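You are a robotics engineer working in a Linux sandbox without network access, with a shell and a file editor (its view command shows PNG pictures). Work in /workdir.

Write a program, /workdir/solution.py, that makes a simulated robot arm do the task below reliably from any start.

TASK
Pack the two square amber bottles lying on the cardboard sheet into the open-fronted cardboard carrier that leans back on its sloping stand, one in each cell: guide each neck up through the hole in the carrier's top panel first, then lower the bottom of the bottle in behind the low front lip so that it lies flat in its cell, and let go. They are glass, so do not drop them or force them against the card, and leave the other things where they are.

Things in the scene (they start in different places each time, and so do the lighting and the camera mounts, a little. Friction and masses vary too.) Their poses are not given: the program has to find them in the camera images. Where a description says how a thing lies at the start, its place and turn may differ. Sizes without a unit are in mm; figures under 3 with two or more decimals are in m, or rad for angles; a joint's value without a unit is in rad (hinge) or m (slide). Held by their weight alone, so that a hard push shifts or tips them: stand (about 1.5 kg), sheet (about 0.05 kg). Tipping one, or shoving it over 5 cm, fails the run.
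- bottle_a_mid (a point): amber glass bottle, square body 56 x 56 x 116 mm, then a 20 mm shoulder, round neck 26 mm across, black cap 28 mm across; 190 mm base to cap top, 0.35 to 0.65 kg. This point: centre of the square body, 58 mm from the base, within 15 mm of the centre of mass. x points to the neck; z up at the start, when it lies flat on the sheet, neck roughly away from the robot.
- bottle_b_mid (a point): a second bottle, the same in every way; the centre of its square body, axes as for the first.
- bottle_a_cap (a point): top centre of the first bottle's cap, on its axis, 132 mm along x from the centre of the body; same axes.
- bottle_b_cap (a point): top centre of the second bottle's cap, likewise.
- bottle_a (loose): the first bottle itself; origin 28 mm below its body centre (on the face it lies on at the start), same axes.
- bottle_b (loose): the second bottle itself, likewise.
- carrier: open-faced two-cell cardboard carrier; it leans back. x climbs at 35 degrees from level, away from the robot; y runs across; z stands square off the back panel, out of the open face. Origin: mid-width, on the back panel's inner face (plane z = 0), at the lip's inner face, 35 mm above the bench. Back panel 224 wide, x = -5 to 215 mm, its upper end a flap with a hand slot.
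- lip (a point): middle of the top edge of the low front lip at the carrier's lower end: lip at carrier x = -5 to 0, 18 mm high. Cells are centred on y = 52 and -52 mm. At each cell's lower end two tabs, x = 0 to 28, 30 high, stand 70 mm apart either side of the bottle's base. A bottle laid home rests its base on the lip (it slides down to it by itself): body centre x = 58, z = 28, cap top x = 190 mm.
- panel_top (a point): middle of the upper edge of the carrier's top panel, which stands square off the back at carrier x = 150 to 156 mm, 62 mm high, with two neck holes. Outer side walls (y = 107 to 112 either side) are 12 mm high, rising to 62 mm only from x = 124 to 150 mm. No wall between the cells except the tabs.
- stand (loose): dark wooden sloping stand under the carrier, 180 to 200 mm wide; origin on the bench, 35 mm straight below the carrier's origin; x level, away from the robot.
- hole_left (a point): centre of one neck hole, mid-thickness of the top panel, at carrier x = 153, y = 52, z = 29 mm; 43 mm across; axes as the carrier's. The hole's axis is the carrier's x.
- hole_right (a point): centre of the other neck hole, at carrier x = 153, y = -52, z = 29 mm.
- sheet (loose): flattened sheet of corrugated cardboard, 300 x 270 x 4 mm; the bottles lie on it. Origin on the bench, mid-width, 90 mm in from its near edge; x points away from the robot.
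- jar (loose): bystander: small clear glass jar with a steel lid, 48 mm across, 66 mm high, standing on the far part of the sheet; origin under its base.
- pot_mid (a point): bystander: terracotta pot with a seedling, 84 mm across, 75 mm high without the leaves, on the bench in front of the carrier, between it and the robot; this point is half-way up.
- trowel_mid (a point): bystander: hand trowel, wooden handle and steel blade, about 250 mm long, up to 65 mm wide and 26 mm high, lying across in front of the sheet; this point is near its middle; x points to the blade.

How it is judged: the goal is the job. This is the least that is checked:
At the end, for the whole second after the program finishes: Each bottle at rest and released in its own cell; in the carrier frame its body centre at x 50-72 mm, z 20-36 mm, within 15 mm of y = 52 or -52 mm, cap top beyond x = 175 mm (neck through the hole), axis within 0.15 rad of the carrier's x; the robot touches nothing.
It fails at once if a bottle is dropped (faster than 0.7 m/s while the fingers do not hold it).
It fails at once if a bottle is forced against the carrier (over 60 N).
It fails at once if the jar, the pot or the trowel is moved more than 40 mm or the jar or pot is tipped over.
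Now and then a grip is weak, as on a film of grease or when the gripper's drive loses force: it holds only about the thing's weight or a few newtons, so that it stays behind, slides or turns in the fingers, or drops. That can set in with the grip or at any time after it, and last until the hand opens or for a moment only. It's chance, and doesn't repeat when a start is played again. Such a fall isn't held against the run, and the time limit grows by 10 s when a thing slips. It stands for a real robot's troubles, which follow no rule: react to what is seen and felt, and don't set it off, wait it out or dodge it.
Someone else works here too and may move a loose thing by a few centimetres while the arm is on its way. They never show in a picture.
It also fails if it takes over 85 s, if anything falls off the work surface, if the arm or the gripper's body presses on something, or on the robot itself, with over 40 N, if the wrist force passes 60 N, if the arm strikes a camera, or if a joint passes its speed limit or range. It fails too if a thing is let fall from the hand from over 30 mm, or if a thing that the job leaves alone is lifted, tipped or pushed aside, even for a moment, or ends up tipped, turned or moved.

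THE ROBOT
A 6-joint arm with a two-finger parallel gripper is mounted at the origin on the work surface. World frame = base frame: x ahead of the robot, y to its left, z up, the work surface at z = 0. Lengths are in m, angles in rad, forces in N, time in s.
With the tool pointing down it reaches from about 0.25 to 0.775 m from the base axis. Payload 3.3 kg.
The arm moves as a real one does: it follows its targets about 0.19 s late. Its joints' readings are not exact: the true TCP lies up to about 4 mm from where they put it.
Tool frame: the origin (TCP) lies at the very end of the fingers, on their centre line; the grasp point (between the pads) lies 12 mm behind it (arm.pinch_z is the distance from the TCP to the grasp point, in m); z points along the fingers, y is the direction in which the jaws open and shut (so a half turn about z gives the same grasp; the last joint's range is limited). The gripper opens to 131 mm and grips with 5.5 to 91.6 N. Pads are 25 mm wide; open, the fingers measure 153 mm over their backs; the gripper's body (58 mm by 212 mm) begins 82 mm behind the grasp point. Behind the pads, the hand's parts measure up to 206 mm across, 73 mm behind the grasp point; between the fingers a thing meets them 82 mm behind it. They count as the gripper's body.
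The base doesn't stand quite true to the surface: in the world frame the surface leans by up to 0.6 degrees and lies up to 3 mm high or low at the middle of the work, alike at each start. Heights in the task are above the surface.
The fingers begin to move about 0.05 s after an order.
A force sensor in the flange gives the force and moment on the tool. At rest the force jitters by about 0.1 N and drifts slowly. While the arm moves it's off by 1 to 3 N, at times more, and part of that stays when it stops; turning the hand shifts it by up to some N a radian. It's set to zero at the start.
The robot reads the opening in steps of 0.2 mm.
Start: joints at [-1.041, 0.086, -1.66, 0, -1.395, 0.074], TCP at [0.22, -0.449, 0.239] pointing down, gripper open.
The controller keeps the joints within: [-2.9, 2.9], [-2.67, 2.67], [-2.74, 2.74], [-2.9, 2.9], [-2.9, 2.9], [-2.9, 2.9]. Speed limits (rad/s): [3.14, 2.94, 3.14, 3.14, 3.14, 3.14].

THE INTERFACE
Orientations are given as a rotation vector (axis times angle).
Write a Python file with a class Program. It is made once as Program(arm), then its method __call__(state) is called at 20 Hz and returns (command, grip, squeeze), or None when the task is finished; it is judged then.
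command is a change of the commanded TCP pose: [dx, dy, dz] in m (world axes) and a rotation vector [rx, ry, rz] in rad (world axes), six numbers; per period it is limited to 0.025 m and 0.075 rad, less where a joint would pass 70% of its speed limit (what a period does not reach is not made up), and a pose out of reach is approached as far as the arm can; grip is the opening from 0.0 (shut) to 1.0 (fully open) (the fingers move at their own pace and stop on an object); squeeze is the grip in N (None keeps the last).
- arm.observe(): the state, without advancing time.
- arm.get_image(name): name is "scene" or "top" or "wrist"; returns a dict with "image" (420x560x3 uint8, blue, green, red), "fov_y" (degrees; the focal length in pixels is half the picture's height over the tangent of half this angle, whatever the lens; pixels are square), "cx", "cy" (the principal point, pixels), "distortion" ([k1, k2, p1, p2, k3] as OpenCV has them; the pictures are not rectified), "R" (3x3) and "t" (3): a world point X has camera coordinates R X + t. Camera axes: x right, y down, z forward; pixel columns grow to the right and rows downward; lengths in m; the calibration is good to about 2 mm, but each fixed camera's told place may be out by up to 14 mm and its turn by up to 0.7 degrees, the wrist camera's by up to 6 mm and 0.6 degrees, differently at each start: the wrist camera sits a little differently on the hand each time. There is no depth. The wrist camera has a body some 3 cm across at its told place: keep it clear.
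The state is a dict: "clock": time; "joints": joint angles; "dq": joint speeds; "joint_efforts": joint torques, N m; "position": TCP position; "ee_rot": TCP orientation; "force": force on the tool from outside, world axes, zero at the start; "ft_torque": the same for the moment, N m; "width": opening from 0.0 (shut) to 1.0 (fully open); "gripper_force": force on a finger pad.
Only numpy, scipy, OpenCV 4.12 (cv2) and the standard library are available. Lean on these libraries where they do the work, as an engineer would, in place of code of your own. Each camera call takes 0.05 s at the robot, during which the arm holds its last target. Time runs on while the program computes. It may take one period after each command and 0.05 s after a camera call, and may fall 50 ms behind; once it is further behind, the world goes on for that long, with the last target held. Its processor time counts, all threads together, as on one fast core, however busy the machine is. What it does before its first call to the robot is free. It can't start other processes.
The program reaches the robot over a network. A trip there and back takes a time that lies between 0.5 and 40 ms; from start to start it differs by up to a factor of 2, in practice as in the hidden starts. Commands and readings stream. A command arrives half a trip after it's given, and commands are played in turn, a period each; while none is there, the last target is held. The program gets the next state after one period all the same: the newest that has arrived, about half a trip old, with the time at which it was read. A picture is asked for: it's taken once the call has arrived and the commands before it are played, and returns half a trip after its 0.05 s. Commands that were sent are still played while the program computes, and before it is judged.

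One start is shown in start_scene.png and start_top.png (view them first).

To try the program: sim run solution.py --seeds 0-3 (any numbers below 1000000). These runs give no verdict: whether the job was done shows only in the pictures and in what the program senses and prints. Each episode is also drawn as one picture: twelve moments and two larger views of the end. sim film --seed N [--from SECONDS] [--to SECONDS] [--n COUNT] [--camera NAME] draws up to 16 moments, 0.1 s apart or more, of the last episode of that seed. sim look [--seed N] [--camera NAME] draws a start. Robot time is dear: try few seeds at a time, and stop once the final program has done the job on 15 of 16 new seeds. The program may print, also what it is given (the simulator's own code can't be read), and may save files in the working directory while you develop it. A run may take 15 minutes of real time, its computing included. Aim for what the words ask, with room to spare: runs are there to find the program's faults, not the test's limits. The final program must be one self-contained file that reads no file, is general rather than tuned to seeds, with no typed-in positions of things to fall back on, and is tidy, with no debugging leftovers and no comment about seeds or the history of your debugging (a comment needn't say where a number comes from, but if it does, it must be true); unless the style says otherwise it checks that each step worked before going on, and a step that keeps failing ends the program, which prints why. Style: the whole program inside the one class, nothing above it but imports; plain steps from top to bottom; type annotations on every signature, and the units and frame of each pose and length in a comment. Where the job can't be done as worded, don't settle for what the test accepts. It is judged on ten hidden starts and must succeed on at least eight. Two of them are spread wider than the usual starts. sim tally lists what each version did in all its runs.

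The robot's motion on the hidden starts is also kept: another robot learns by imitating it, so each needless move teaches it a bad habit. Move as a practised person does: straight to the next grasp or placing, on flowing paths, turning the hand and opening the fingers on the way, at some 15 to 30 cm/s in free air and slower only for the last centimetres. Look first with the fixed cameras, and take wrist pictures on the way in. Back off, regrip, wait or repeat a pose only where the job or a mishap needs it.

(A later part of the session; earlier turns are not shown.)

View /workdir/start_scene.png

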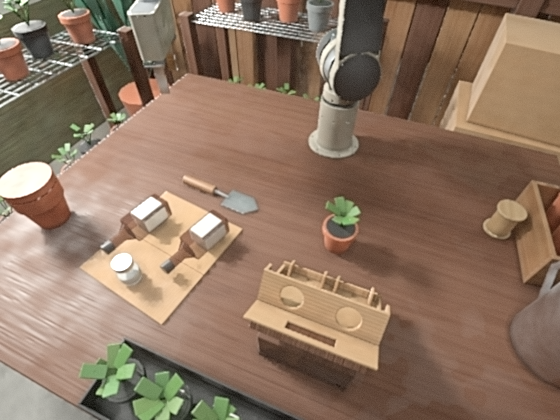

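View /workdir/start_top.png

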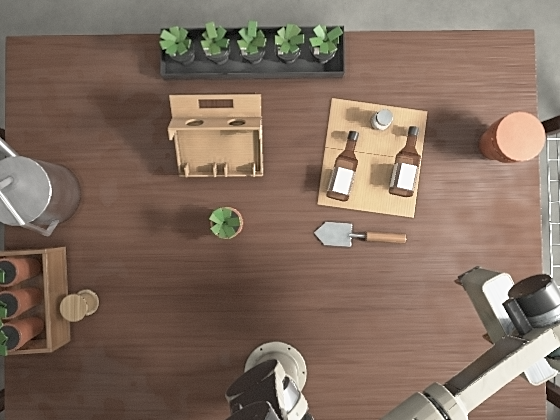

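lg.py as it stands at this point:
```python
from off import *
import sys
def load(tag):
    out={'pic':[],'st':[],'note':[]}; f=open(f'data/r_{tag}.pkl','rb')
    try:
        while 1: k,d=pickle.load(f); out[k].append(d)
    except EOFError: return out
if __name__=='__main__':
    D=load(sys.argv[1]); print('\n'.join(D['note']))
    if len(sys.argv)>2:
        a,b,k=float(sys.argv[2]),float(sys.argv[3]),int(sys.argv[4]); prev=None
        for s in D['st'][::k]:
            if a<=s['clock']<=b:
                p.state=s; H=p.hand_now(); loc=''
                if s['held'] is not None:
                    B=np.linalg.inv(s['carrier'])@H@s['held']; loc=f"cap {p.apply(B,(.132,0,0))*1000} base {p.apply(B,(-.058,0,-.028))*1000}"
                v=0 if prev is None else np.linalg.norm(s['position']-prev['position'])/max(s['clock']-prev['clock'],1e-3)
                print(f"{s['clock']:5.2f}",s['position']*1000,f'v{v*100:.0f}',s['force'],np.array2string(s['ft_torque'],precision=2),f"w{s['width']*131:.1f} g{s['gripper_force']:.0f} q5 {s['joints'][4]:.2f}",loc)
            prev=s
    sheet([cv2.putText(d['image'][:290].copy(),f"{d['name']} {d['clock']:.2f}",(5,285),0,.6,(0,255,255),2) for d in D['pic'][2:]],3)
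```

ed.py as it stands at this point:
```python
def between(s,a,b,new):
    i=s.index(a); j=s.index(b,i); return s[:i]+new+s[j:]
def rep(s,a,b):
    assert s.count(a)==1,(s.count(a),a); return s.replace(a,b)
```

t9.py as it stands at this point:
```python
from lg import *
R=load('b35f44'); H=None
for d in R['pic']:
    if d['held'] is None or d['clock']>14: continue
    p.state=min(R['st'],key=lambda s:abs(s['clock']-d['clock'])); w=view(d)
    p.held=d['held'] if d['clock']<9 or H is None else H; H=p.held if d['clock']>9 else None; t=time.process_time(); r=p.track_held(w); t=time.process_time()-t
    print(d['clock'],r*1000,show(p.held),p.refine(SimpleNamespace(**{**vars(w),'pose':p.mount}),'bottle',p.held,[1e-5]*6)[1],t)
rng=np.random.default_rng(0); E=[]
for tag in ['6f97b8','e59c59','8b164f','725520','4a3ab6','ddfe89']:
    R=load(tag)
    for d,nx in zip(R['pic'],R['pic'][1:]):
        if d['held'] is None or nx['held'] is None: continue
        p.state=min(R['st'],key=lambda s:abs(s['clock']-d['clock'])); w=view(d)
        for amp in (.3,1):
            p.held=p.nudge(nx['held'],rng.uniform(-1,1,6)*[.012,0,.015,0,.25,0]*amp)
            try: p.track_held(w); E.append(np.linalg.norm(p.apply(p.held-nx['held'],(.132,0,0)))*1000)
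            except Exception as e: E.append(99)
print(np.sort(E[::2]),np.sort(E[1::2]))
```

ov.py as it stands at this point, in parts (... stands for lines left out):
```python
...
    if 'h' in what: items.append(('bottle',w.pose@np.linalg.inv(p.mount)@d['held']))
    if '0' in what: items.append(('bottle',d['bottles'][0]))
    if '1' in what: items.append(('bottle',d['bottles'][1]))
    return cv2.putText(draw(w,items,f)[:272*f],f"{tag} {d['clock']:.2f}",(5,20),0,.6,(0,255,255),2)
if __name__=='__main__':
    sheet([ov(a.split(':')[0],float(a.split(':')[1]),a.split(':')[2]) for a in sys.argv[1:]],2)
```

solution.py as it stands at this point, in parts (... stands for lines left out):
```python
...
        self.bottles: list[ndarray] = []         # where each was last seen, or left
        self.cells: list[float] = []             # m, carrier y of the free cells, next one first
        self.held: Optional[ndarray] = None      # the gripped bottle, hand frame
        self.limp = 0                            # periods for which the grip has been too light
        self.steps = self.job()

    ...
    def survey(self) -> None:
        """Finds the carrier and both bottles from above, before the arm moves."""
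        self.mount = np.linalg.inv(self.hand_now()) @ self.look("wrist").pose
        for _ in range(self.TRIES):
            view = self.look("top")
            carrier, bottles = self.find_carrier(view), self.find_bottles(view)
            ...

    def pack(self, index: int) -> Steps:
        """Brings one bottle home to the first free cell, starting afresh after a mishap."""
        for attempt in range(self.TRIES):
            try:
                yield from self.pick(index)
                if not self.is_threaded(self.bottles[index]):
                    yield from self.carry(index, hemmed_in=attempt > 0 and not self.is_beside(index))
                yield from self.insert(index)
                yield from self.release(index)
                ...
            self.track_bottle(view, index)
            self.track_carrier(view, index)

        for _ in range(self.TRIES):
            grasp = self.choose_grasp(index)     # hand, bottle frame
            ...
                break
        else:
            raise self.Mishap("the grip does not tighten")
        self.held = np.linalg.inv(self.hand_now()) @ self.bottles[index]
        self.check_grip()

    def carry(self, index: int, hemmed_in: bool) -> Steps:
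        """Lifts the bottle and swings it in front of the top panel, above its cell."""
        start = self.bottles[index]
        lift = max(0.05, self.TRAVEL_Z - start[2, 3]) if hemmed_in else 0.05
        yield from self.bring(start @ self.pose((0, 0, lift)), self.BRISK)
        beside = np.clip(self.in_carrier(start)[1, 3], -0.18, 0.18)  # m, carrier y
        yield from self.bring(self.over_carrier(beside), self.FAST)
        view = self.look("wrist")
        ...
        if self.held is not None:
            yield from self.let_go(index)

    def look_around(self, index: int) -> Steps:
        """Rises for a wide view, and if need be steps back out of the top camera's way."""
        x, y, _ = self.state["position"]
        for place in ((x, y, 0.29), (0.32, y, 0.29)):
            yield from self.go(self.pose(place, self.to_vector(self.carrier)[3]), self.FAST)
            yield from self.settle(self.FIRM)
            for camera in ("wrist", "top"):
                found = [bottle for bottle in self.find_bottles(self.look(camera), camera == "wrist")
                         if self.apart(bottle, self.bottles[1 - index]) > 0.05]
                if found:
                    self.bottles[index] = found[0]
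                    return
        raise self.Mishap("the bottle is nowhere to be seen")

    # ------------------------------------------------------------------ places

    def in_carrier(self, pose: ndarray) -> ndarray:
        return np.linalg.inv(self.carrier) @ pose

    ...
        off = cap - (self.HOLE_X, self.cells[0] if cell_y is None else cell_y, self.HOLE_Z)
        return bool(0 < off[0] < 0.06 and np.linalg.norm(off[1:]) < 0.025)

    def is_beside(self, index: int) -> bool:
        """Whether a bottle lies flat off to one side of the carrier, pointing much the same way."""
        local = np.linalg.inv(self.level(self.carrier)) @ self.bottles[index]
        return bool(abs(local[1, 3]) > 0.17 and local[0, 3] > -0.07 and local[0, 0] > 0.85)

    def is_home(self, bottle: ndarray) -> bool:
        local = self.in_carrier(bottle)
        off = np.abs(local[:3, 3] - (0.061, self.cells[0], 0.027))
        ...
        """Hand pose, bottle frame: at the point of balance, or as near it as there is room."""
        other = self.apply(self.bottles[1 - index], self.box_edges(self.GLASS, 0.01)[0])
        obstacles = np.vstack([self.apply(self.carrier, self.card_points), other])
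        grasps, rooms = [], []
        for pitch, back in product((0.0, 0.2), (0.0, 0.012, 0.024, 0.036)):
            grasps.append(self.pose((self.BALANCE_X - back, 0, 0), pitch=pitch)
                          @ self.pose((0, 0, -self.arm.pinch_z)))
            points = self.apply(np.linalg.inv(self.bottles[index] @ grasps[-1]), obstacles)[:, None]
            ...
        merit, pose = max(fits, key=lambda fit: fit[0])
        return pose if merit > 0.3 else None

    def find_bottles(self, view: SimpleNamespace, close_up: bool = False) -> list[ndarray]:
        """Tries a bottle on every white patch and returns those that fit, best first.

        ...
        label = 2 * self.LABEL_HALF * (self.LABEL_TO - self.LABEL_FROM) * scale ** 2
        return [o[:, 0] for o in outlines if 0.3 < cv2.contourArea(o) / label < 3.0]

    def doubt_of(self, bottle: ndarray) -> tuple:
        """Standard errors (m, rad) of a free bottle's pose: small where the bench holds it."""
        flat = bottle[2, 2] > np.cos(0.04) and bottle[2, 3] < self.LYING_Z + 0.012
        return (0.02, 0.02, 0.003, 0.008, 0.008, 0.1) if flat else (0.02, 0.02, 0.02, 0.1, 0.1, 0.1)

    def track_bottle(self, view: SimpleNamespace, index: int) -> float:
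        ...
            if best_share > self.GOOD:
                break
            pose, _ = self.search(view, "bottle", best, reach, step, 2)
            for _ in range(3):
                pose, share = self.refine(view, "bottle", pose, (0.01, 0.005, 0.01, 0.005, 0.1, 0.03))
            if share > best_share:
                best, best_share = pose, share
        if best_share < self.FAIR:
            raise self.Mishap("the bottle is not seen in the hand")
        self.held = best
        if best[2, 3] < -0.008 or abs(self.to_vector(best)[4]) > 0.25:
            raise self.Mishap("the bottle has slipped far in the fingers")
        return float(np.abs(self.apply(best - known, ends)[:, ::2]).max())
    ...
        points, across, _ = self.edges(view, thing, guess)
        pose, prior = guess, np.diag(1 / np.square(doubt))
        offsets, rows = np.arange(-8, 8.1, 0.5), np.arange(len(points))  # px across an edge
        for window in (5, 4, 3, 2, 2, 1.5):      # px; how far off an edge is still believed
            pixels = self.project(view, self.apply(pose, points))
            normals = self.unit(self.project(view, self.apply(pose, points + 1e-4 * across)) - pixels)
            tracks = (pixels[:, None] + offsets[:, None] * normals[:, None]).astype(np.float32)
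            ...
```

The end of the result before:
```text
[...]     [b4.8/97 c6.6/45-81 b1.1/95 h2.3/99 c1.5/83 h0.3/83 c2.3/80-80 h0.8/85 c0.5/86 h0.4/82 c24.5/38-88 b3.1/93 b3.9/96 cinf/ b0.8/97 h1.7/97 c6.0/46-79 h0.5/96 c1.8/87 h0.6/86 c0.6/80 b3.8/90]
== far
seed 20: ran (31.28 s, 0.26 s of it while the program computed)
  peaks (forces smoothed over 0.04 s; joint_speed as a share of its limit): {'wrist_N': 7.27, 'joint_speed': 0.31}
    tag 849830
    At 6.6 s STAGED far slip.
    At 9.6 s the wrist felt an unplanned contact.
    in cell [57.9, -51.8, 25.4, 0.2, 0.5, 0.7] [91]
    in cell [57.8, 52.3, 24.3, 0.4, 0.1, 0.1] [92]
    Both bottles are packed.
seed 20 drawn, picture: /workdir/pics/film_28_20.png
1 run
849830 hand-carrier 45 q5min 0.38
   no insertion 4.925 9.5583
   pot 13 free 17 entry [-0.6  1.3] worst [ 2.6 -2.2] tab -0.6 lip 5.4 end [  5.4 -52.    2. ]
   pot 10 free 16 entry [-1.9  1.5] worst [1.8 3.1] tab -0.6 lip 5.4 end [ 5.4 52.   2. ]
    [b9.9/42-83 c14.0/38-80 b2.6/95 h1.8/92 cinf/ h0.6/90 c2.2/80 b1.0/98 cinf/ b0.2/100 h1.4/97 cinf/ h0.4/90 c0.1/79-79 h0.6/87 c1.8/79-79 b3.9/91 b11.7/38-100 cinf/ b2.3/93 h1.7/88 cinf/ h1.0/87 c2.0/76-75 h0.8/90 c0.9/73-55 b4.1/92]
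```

```bash
cd /workdir; cat > t10.py <<'E'
from lg import *
ims=[]
for tag,t0,n in (('188dee',14,4),('91c9cc',10,3),('f3e2a4',10.8,5)):
    R=load(tag); D=[d for d in R['pic'] if d['clock']>t0][:n]
    for d in D:
        p.state=min(R['st'],key=lambda s:abs(s['clock']-d['clock'])); w=view(d); F=p.find_bottles(w,d['name']=='wrist')
        im=draw(w,[('bottle',b) for b in F],1)[:272]
        for o in p.white_patches(w): cv2.polylines(im,[o],True,(0,0,255))
        ims.append(cv2.putText(im,f"{tag} {d['clock']:.2f}",(5,20),0,.6,(0,255,255),2))
sheet(ims,3)
E
python3 t10.py
```

View /tmp/m.png

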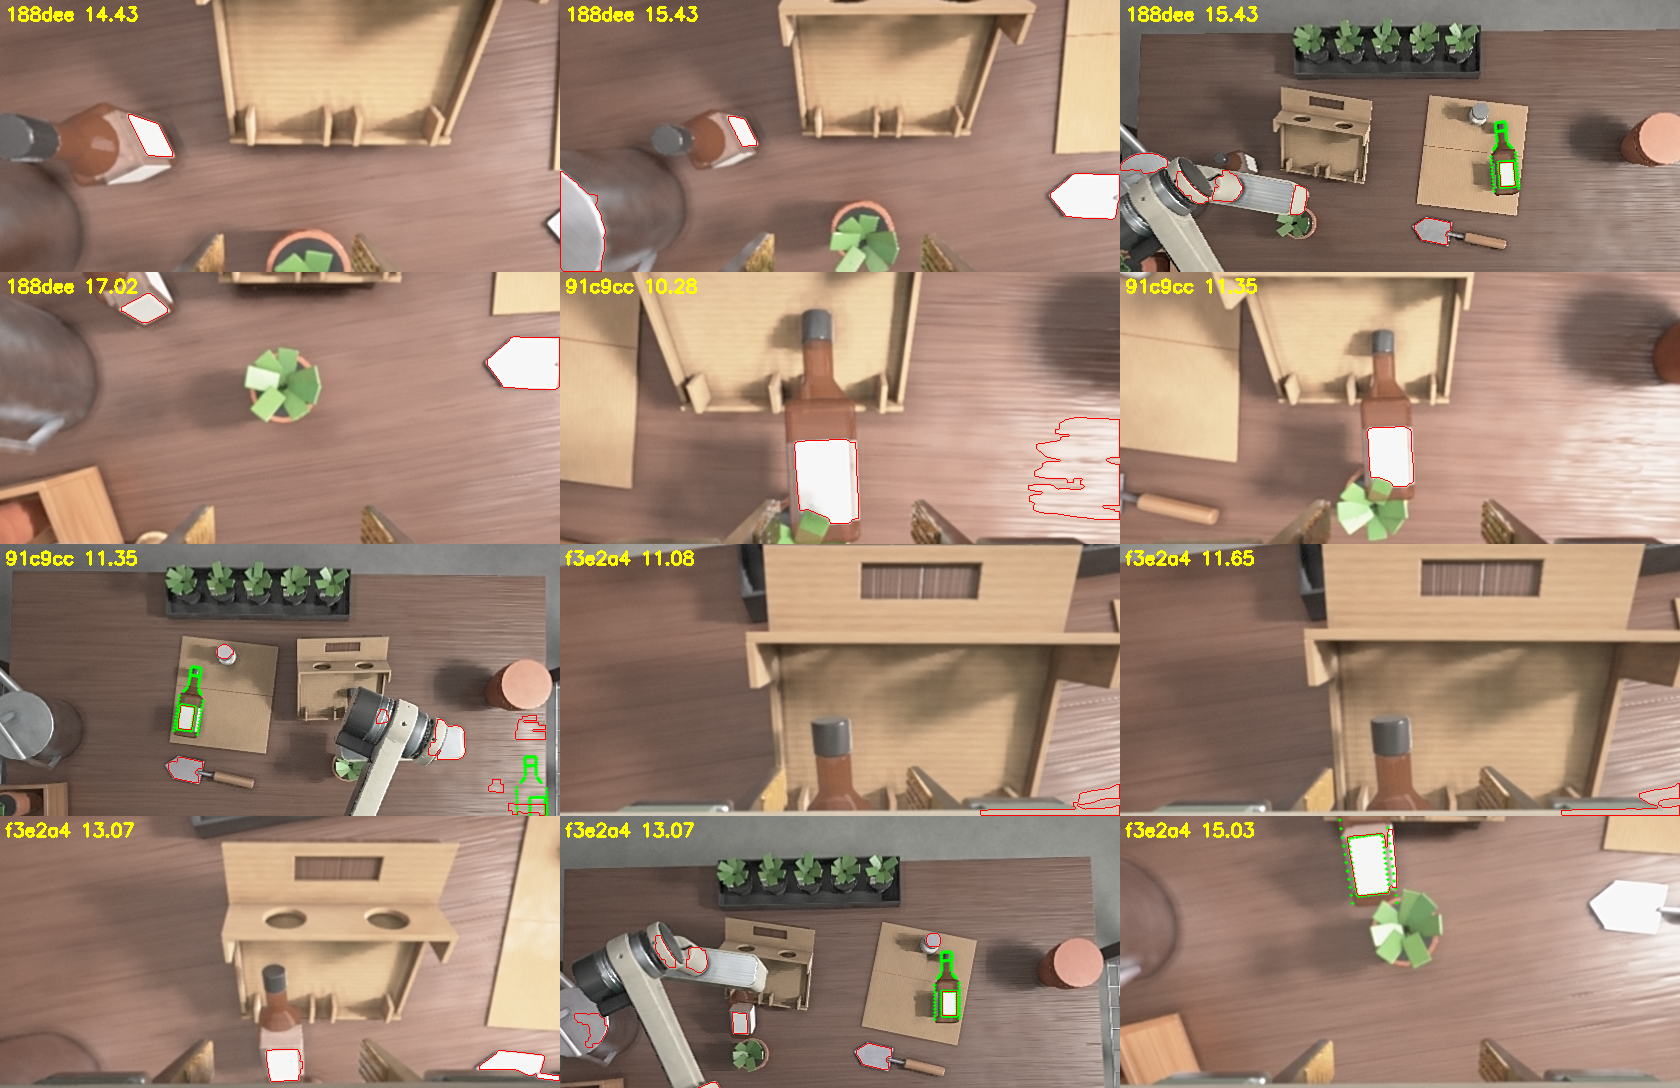

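```bash
cd /workdir; sim film --seed 2 --from 7 --to 12 --n 8
cat > /tmp/e.py <<'E'
import sys; sys.path.insert(0,'/workdir')
from ed import *
s=open('solution.py').read()
s=between(s,'    def find_bottles(','    def doubt_of(','''    def find_bottles(self, view: SimpleNamespace, tilted: bool = False) -> list[ndarray]:
        """Tries a bottle under every white patch and returns those that fit, best first.

        They are taken to lie flat on the sheet; with tilted, at any height and slope.
        """
        lies = list(product((0.03, 0.055, 0.08, 0.105), (-0.3, 0, 0.3, 0.6, 0.9))) if tilted \\
            else [(self.LYING_Z, 0)]             # m, rad: height of the centre, pitch
        label = (0.5 * (self.LABEL_FROM + self.LABEL_TO), 0, self.LABEL_OUT)
        fits = []
        for pixel in self.white_patches(view):
            ray = view.pose[:3, :3] @ np.linalg.solve(view.lens, (*pixel, 1))
            guesses = []
            for (height, pitch), yaw in product(lies, np.arange(0, 2 * np.pi, 0.1)):
                guess = self.pose((0, 0, height), yaw, pitch)
                centre = self.apply(guess, label)
                guess[:3, 3] += view.pose[:3, 3] + ray * (centre[2] - view.pose[2, 3]) / ray[2] - centre
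                guesses.append(guess)
            colours = self.likeness(view, np.array(guesses))
            for choice in np.argsort(-colours)[:8 if tilted else 1]:
                if colours[choice] < 0.5:
                    break
                pose, _ = self.search(view, "bottle", guesses[choice], (0.012, 0.012, 0, 0, 0, 0.15), 0.004)
                doubt = (0.02, 0.02, 0.03, 0.2, 0.2, 0.1) if tilted else self.doubt_of(pose)
                for _ in range(4 if tilted else 1):
                    pose, share = self.refine(view, "bottle", pose, doubt)
                if share > self.FAIR and self.likeness(view, pose[None])[0] > 0.6:
                    fits.append((share, pose))
        bottles: list[ndarray] = []
        for _, pose in sorted(fits, key=lambda fit: -fit[0]):
            if all(np.linalg.norm((pose - other)[:2, 3]) > 0.05 for other in bottles):
                bottles.append(pose)
        return bottles

    def white_patches(self, view: SimpleNamespace) -> list[ndarray]:
        """Centres (px) of the bright, colourless patches of about a label's size."""
        darkest, brightest = view.image.min(axis=2), view.image.max(axis=2)
        scale = view.lens[0, 0] / (view.pose[2, 3] - self.LYING_Z - self.HALF)  # px per m
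        label = 2 * self.LABEL_HALF * (self.LABEL_TO - self.LABEL_FROM) * scale ** 2
        patches: list[ndarray] = []
        for level in (215, 175, 135):
            white = ((darkest > level) & (darkest > 0.82 * brightest)).astype(np.uint8) & view.clear
            white = cv2.morphologyEx(white, cv2.MORPH_OPEN, np.ones((5, 5), np.uint8))
            _, _, stats, centres = cv2.connectedComponentsWithStats(white)
            patches += [centre for centre, area in zip(centres[1:], stats[1:, cv2.CC_STAT_AREA])
                        if 0.3 < area / label < 3
                        and all(np.linalg.norm(centre - other) > 0.012 * scale for other in patches)]
        return patches

    def likeness(self, view: SimpleNamespace, poses: ndarray) -> ndarray:
        """For each of some bottle poses, how well (0 to 1) label, glass and cap show their colours."""
        shares = []
        for xs, half, z, test in (
                ((-0.036, -0.008, 0.02), 0.016, 0.028, lambda light, red: (light > 135) & (red < 0.2)),
                ((-0.052, 0.036, 0.05), 0.018, 0.028, lambda light, red: (light < 175) & (red > 0.2)),
                ((0.072, 0.086, 0.1), 0.009, 0.005, lambda light, red: (light < 150) & (red > 0.3)),
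                ((0.112, 0.12, 0.128), 0.009, 0.005, lambda light, red: (light < 135) & (red < 0.2))):
            points = np.array(list(product(xs, (-half, 0, half), (z,))))
            pixels = self.project(view, points @ poses[:, :3, :3].swapaxes(1, 2) + poses[:, None, :3, 3])
            colour = cv2.remap(view.image, pixels.astype(np.float32), None, cv2.INTER_LINEAR,
                               borderValue=(np.nan,) * 3)
            shares.append(test(colour[..., 1], 1 - colour[..., 0] / (colour[..., 2] + 1)).mean(axis=1))
        return np.prod(shares, axis=0) ** 0.25

''')
s=between(s,'    def look_around(','    # ------------------------------------------------------------------ places','''    def look_around(self, index: int) -> Steps:
        """Searches from high up: first the carrier and the bench before it, then round the sheet."""
        bench = self.level(self.carrier)
        here, origin = (self.in_carrier(pose)[1, 3] for pose in (self.hand_now(), self.bottles[index]))
        for x, y in ((-0.05, here), (0.04, 0.5 * (here + origin)), (-0.14, 0.5 * here)):  # m
            yield from self.go(bench @ self.pose((x, y, 0.25)), self.FAST)
            yield from self.settle(self.FIRM)
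            view = self.look("wrist")
            self.hide(view, self.bottles[1 - index], self.GLASS)
            for bottle in self.find_bottles(view, tilted=True):
                if self.apart(bottle, self.bottles[1 - index]) > 0.05:
                    self.bottles[index] = bottle
                    self.track_carrier(view, index)
                    return
        raise self.Mishap("the bottle is not seen lying anywhere")

''')
s=rep(s,"self.carry(index, hemmed_in=attempt > 0 and not self.is_beside(index))","self.carry(index)")
s=rep(s,"for attempt in range(self.TRIES):","for _ in range(self.TRIES):")
s=between(s,'    def carry(','        beside = np.clip(self.in_carrier(start)','''    def carry(self, index: int) -> Steps:
        """Lifts the bottle and swings it in front of the top panel, above its cell."""
        start = self.bottles[index]
        yield from self.bring(self.lifted(start), self.BRISK)
''')
s=between(s,'    def is_beside(','    def is_home(','''    def lifted(self, bottle: ndarray) -> ndarray:
        """The pose to which a bottle is raised before it is moved sideways."""
        local = np.linalg.inv(self.level(self.carrier)) @ bottle
        cap = self.apply(self.in_carrier(bottle), (self.CAP_TOP, 0, 0))
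        beside = abs(local[1, 3]) > 0.17 and local[0, 0] > 0.8  # else it may be hemmed in
        under_panel = abs(cap[1]) < 0.112 and 0.09 < cap[0] < self.HOLE_X
        way = self.carrier[:3, 2] if under_panel else np.array([0, 0, 1.0])
        rise = 0.05 if beside else max(0.05, self.TRAVEL_Z - bottle[2, 3])
        return self.nudge(bottle, np.r_[rise * way, 0, 0, 0])

''')
s=rep(s,'''        grasps, rooms = [], []
        for pitch, back in product((0.0, 0.2), (0.0, 0.012, 0.024, 0.036)):
''','''        steep = max(0.0, self.to_vector(self.bottles[index])[4] - self.SLOPE)  # not for the hand
        grasps, rooms = [], []
        for pitch, back in product((-steep, 0.2 - steep), (0.0, 0.012, 0.024, 0.036)):
''')
s=rep(s,"        if best[2, 3] < -0.008 or abs(self.to_vector(best)[4]) > 0.25:","        if self.apart(best, self.gripped) > 0.025:")
s=rep(s,"        self.held = np.linalg.inv(self.hand_now()) @ self.bottles[index]\n","        self.held = self.gripped = np.linalg.inv(self.hand_now()) @ self.bottles[index]\n")
s=rep(s,"        self.limp = 0 ","        self.gripped = np.eye(4)                 # the same, as it was when the fingers closed\n        self.limp = 0 ")
open('solution.py','w').write(s)
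E
python3 /tmp/e.py; cat > t10.py <<'E'
from lg import *
ims=[]
for tag,t0,n in (('188dee',14,2),('91c9cc',10,2),('f3e2a4',13,1),('f3e2a4',15,4),('c03a88',10,2),('4a3ab6',1.5,1)):
    R=load(tag); D=[d for d in R['pic'] if d['clock']>t0 and d['name']=='wrist'][:n]
    for d in D:
        p.state=min(R['st'],key=lambda s:abs(s['clock']-d['clock'])); w=view(d); t=time.process_time(); F=p.find_bottles(w,True); print(tag,d['clock'],round(time.process_time()-t,2),[show(b) for b in F])
        im=draw(w,[('bottle',b) for b in F],1)[:272]
        for o in p.white_patches(w): cv2.circle(im,o.astype(int),4,(0,0,255))
        ims.append(cv2.putText(im,f"{tag} {d['clock']:.2f}",(5,20),0,.6,(0,255,255),2))
sheet(ims,3)
E
python3 t10.py
cat > t11.py <<'E'
from lg import *
tops=[dict(P0['top'],image=cv2.imread(f)) for f in ['start_top.png']+[l.strip() for l in open('/tmp/l')]]
for f in glob.glob('data/r_*'):
    with open(f,'rb') as h:
        while 1:
            k,d=pickle.load(h)
            if k=='pic' and d['name']=='top': tops.append(d); break
for d in tops:
    w=view(d,'top'); t=time.process_time(); b=p.find_bottles(w); t=time.process_time()-t; c=p.find_carrier(w)
    print(len(b),[(round(p.refine(w,'bottle',x,[1e-5]*6)[1],2),round(float(p.likeness(w,x[None])[0]),2),round(show(x)[3])) for x in b],round(t,2),round(p.refine(w,'carrier',c,[1e-5]*6)[1]*p.search(w,'carrier',c,(0,)*6,.00175,1)[1],2))
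E
python3 t11.py
```

View /tmp/m.png

View /workdir/pics/part_2_0.png

```text
picture: /workdir/pics/part_1_2.png
188dee 14.425 0.35 []
188dee 15.4333 0.71 []
91c9cc 10.2833 0.42 [array([ 478.5, -206. ,  104.1,    4.4,    6.9,    3.8])]
91c9cc 11.35 0.41 [array([ 477.7, -205.3,  109.4,    4.3,    8.7,    4. ])]
f3e2a4 13.0667 0.38 [array([503.1, 237.7,  53. ,  -4.8,  28.3,   2.6])]
f3e2a4 15.0333 0.16 []
f3e2a4 16.2 0.73 [array([510.3, 234.7,  44.7,  -3.9, -29.1,  -2.5])]
f3e2a4 16.7667 0.74 []
f3e2a4 16.8833 0.73 []
c03a88 11.55 0.36 [array([ 603.9, -218.7,   91.6,    2.8,  -11.6,    2.1])]
c03a88 13.2167 0.39 [array([538. , 235.3,  35.7,  -7.6,   3.5,   1.6])]
4a3ab6 2.0583 0.5 [array([498.1, -82.7,  42.5,   7.2,   5.2,   1.7])]
2 [(0.98, 0.76, -12), (0.98, 0.76, -14)] 0.29 0.91
2 [(1.0, 0.82, 4), (0.95, 0.86, -8)] 0.14 0.93
2 [(0.96, 0.69, -11), (0.93, 0.9, -7)] 0.22 0.9
2 [(0.92, 0.82, 0), (0.93, 0.86, -13)] 0.11 0.71
2 [(0.91, 0.69, -8), (0.85, 0.69, -7)] 0.17 0.86
2 [(0.98, 0.69, -10), (0.96, 0.76, -11)] 0.11 0.9
2 [(0.97, 0.82, 0), (0.94, 0.86, 17)] 0.13 0.92
2 [(0.97, 0.76, -16), (0.89, 0.82, -18)] 0.2 0.77
2 [(0.99, 0.82, 5), (0.93, 0.69, -2)] 0.15 1.09
2 [(0.99, 0.86, -9), (0.96, 0.9, 1)] 0.12 0.74
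2 [(1.0, 0.69, 1), (1.0, 0.69, 0)] 0.14 0.75
2 [(1.0, 0.82, -13), (1.0, 0.82, -5)] 0.12 0.96
2 [(0.95, 0.82, -4), (0.93, 0.82, -14)] 0.13 0.82
2 [(0.96, 0.9, -7), (0.95, 0.69, -11)] 0.22 1.01
2 [(0.99, 0.76, 7), (0.97, 0.69, -3)] 0.18 1.07
2 [(0.97, 0.76, -13), (0.98, 0.69, -9)] 0.16 1.07
2 [(0.97, 0.82, -9), (0.89, 0.82, -8)] 0.18 1.17
2 [(0.98, 0.82, -2), (0.95, 0.86, -15)] 0.12 0.92
2 [(1.0, 0.76, -20), (0.99, 0.69, -3)] 0.19 0.87
1 [(0.93, 0.76, -10)] 0.14 0.85
2 [(0.96, 0.9, -7), (0.95, 0.69, -11)] 0.2 1.01
2 [(0.98, 0.82, -2), (0.95, 0.86, -15)] 0.11 0.92
2 [(0.98, 0.76, -13), (0.97, 0.69, -9)] 0.1 1.07
2 [(0.99, 0.86, 12), (0.97, 0.82, 13)] 0.13 0.95
2 [(1.0, 0.86, -14), (0.97, 0.82, 6)] 0.17 1.14
2 [(0.98, 0.82, 20), (0.98, 0.82, 9)] 0.15 1.05
2 [(1.0, 0.76, -9), (0.99, 0.82, -20)] 0.08 0.86
2 [(0.98, 0.82, -2), (0.95, 0.86, -15)] 0.08 0.92
1 [(0.93, 0.76, -10)] 0.07 0.85
2 [(0.99, 0.82, 4), (0.97, 0.86, -8)] 0.1 0.99
2 [(0.97, 0.82, -9), (0.89, 0.82, -8)] 0.12 1.17
2 [(0.96, 0.86, -1), (0.92, 0.82, -3)] 0.14 0.94
2 [(0.96, 0.9, -7), (0.91, 0.76, -11)] 0.13 1.01
2 [(0.99, 0.82, 4), (0.97, 0.86, -8)] 0.09 1.0
2 [(0.99, 0.69, 4), (0.91, 0.69, -2)] 0.1 1.05
3 [(0.99, 0.82, -9), (0.89, 0.82, -8), (0.68, 0.7, -13)] 0.12 1.18
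2 [(0.98, 0.82, 20), (0.98, 0.82, 9)] 0.1 1.05
```

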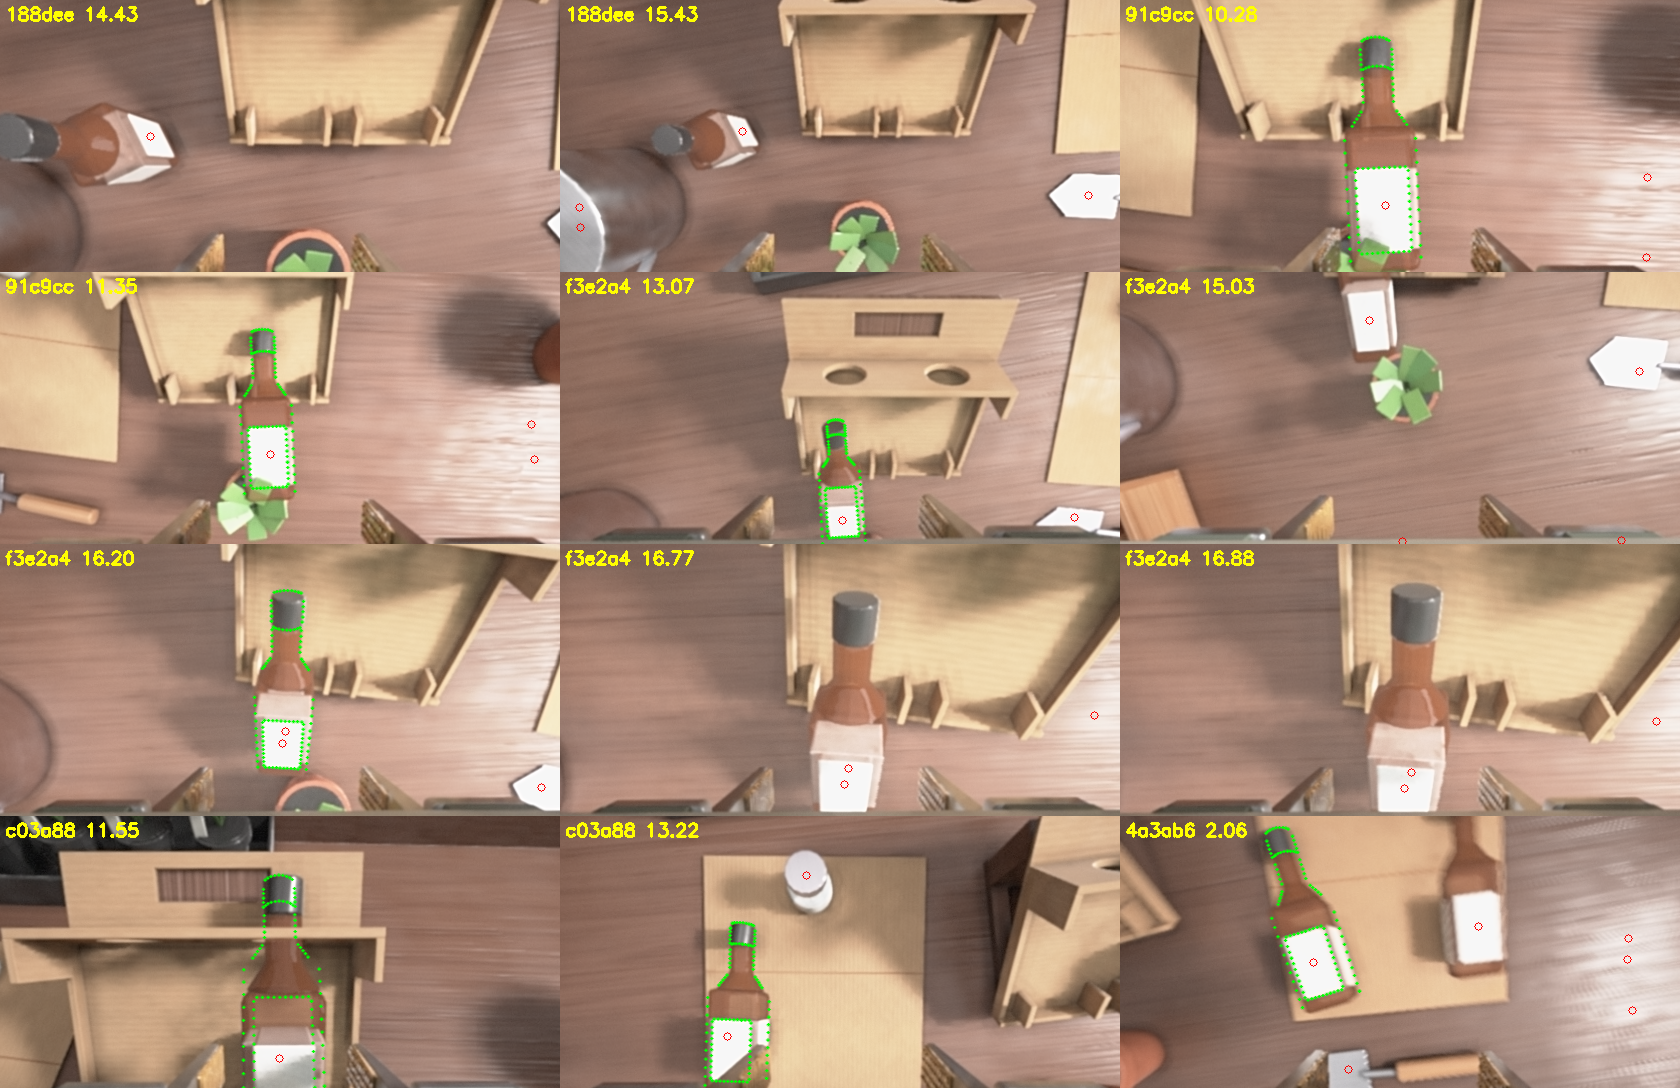

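```text
The path /workdir/pics/part_2_0.png does not exist. Please provide a valid path.
```

View /workdir/pics/part_1_2.png

```bash
cd /workdir; cat > /tmp/e.py <<'E'
import sys; sys.path.insert(0,'/workdir')
from ed import *
s=open('solution.py').read()
s=between(s,'    def find_bottles(','    def white_patches(','''    def find_bottles(self, view: SimpleNamespace, tilted: bool = False) -> list[ndarray]:
        """Tries a bottle under every white patch and returns those that fit, best first.

        They are taken to lie flat on the sheet; with tilted, at any height and slope.
        """
        heights, pitches = ((0.03, 0.05, 0.07, 0.09, 0.11), (-0.3, 0, 0.3, 0.6, 0.9)) if tilted \\
            else ((self.LYING_Z,), (0,))         # of the centre, m; rad
        lies = np.array([[self.pose((0, 0, height), yaw, pitch) for yaw in np.arange(0, 6.28, 0.08)]
                         for height, pitch in product(heights, pitches)])
        labels = lies[..., :3, :] @ (0.5 * (self.LABEL_FROM + self.LABEL_TO), 0, self.LABEL_OUT, 1)
        eye, fits = view.pose[:3, 3], []
        for pixel in self.white_patches(view):
            ray = view.pose[:3, :3] @ np.linalg.solve(view.lens, (*pixel, 1))
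            guesses = lies.copy()
            guesses[..., :3, 3] += eye + ray * (labels[..., 2:] - eye[2]) / ray[2] - labels
            for turned in guesses:
                likeness = self.likeness(view, turned)
                if likeness.max() < 0.4 or not self.is_possible(turned[likeness.argmax()]):
                    continue
                pose, _ = self.search(view, "bottle", turned[likeness.argmax()],
                                      (0.012, 0.012, 0, 0, 0, 0.15), 0.004)
                pose, share = self.refine(view, "bottle", pose, self.doubt_of(pose))
                likeness = self.likeness(view, pose[None])[0]
                if share > self.FAIR and likeness > 0.4 and self.is_possible(pose):
                    fits.append((share + 0.2 * likeness, pose))
        bottles: list[ndarray] = []
        for _, pose in sorted(fits, key=lambda fit: -fit[0]):
            if all(np.linalg.norm((pose - other)[:2, 3]) > 0.05 for other in bottles):
                bottles.append(pose)
        return bottles

    def is_possible(self, bottle: ndarray) -> bool:
        """Whether a bottle in this pose stays above the bench."""
        return bool(self.apply(bottle, [(-0.058, 0, -0.028), (self.CAP_TOP, 0, -0.014)])[:, 2].min() > -0.02)

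''')
s=between(s,'        """For each of some bottle poses','            points = np.array(list(product(xs','''        """For each of some bottle poses, how well (0 to 1) label, neck and cap show their colours."""
        shares = []
        for xs, half, z, test in (
                ((-0.034, -0.008, 0.018), 0.014, 0.028, lambda light, red: (light > 130) & (red < 0.2)),
                ((0.068, 0.082, 0.096), 0.008, 0.005, lambda light, red: (light < 160) & (red > 0.3)),
                ((0.114, 0.12, 0.126), 0.008, 0.005, lambda light, red: (light < 150) & (red < 0.25))):
''')
s=rep(s,"np.prod(shares, axis=0) ** 0.25","np.cbrt(np.prod(shares, axis=0))")
s=rep(s,"else (0.02, 0.02, 0.02, 0.1, 0.1, 0.1)","else (0.02, 0.02, 0.03, 0.2, 0.2, 0.1)")
s=rep(s,'''            for _ in range(3):
                pose, share = self.refine(view, "bottle", pose, (0.01, 0.005, 0.01, 0.005, 0.1, 0.03))
''','''            pose, share = self.refine(view, "bottle", pose, (0.02, 0.005, 0.02, 0.005, 0.2, 0.03))
''')
s=rep(s,'''        for window in (5, 4, 3, 2, 2, 1.5):      # px; how far off an edge is still believed
''','''        rounds = 3 if doubt[4] > 0.1 else 1      # an unknown tilt settles slowly
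        for window in rounds * (5, 4, 3, 2, 2, 1.5):  # px; how far off an edge is still believed
''')
open('solution.py','w').write(s)
E
python3 /tmp/e.py; python3 t10.py; python3 t11.py | sort | uniq | awk 'NR%1==0' | cut -c1-90; python3 t9.py
```

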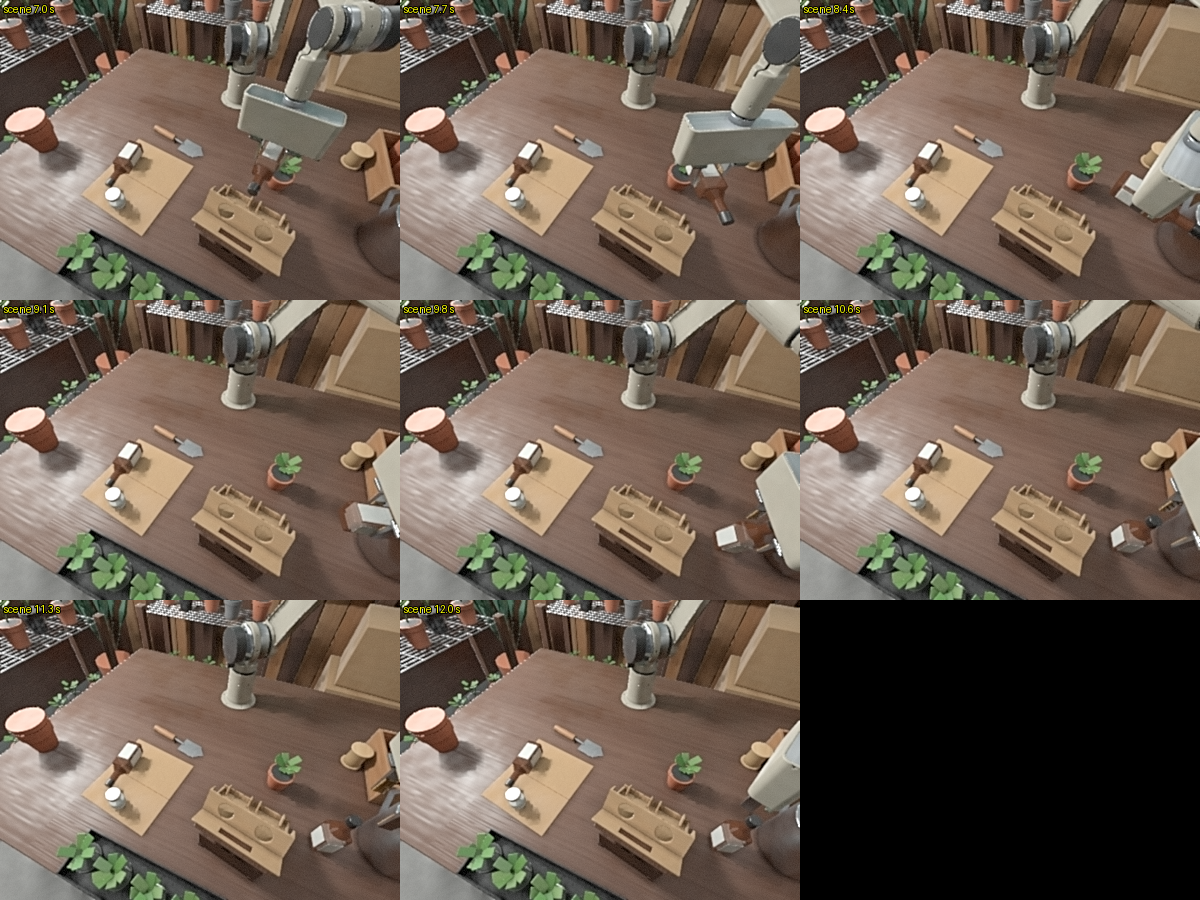

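```text
188dee 14.425 0.53 []
188dee 15.4333 1.5 []
91c9cc 10.2833 1.02 [array([ 478.5, -205.9,  104.5,    4.4,    7. ,    3.9])]
91c9cc 11.35 1.25 [array([ 477.7, -205.4,  109.1,    4.4,    8.6,    3.7])]
f3e2a4 13.0667 0.73 [array([508.3, 235.2,  43.1,  -3.7, -29.8,  -2.5])]
f3e2a4 15.0333 0.13 []
f3e2a4 16.2 1.5 [array([510.4, 234.8,  44.9,  -3.9, -29.2,  -2.3])]
f3e2a4 16.7667 1.1 [array([511.7, 234.9,  45.9,  -4.1, -30.7,  -2. ])]
f3e2a4 16.8833 1.15 [array([511.9, 234.8,  46.6,  -4. , -31. ,  -2.5])]
c03a88 11.55 0.52 [array([ 605.8, -216.9,   64.6,    1.1,  -37.2,    0.7])]
c03a88 13.2167 0.38 [array([539.2, 238. ,  27.5,  -8.8,   0.2,  -0. ])]
4a3ab6 2.0583 1.15 [array([498. , -82.7,  43.1,   7.3,   5.2,   1.9])]
2 [(0.9, 0.92, -8), (0.85, 0.87, -7)] 0.34 0.86
2 [(0.92, 0.96, 0), (0.93, 0.92, -13)] 0.19 0.71
2 [(0.93, 0.96, -3), (0.96, 0.69, -1)] 0.26 0.94
2 [(0.94, 0.96, 17), (0.97, 0.82, 0)] 0.22 0.92
2 [(0.95, 0.92, -4), (0.93, 0.92, -14)] 0.16 0.82
2 [(0.96, 0.87, -7), (0.91, 0.96, -11)] 0.26 1.01
2 [(0.96, 0.92, -7), (0.95, 0.96, -11)] 0.24 1.01
2 [(0.96, 0.96, -11), (0.93, 0.87, -7)] 0.23 0.9
2 [(0.96, 0.96, 1), (0.68, 0.61, 172)] 0.31 0.74
2 [(0.97, 0.87, -16), (0.9, 0.82, -18)] 0.36 0.77
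2 [(0.97, 0.92, -13), (0.97, 0.82, -9)] 0.14 1.07
2 [(0.98, 0.87, -10), (0.96, 0.87, -11)] 0.13 0.9
2 [(0.98, 0.87, -13), (0.97, 0.82, -9)] 0.13 1.07
2 [(0.98, 0.87, -9), (0.94, 0.92, -10)] 0.13 0.85
2 [(0.98, 0.87, -9), (0.94, 0.92, -10)] 0.14 0.85
2 [(0.98, 0.92, -9), (0.89, 0.87, -8)] 0.27 1.17
2 [(0.98, 0.92, 20), (0.98, 0.92, 9)] 0.27 1.05
2 [(0.98, 0.92, 20), (0.98, 0.92, 9)] 0.28 1.05
2 [(0.98, 0.92, 4), (0.91, 0.82, -2)] 0.18 1.05
2 [(0.98, 0.96, -2), (0.95, 0.87, -15)] 0.19 0.92
2 [(0.99, 0.87, -12), (0.98, 0.69, -14)] 0.22 0.91
2 [(0.99, 0.92, -9), (0.89, 0.92, -8)] 0.28 1.18
2 [(0.99, 0.92, 12), (0.97, 0.87, 13)] 0.19 0.95
2 [(0.99, 0.92, 4), (0.97, 0.87, -8)] 0.16 0.99
2 [(0.99, 0.92, 5), (0.93, 0.82, -2)] 0.29 1.09
2 [(0.99, 0.92, 7), (0.97, 0.96, -3)] 0.21 1.07
2 [(1.0, 0.76, -14), (0.96, 0.92, 6)] 0.24 1.14
2 [(1.0, 0.92, -20), (0.99, 0.87, -3)] 0.33 0.87
2 [(1.0, 0.92, -5), (0.66, 1.0, 166)] 0.26 0.96
2 [(1.0, 0.92, 0), (1.0, 0.82, 1)] 0.17 0.75
2 [(1.0, 0.96, -9), (0.99, 0.87, -20)] 0.24 0.86
2 [(1.0, 0.96, 4), (0.95, 0.92, -8)] 0.14 0.93
3 [(0.99, 0.92, 4), (0.97, 0.87, -8), (0.67, 0.43, 25)] 0.17 1.0
5.7583 1.5147391862772481 [-10.8  -0.9  10.9  -0.2  -0.1  -0. ] 0.9018218623481782 0.025835445999999984
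6.675 0.3944173429946962 [-10.7  -0.8  11.4  -0.3   0.1  -0. ] 0.9412955465587045 0.016522013999999974
7.3917 0.5953775168795403 [-10.7  -0.9  12.   -0.2   0.5  -0. ] 0.9412955465587045 0.01408704999999999
9.9083 7.0575641964504605 [-13.4  -0.8   7.1  -0.3   1.4  -0. ] 0.902834008097166 0.06661713299999994
12.8667 8.95775724182879 [-13.4  -1.1  10.1  -0.1   3.6   0. ] 0.8704453441295547 0.047347640000000024
[0.1 0.1 0.1 0.2 0.2 0.3 0.4 0.5 0.5 0.5 0.5 0.6 0.6 0.7 0.7 1.  1.2 1.8 1.9 1.9 2.  2.6 3.8 4.1 4.2] [ 0.   0.1  0.1  0.1  0.2  0.2  0.4  0.4  0.4  0.4  0.4  0.5  0.6  0.6  0.8  0.8  0.8  1.6  1.9  2.9  4.7  7.4 99.  99.  99. ]
```

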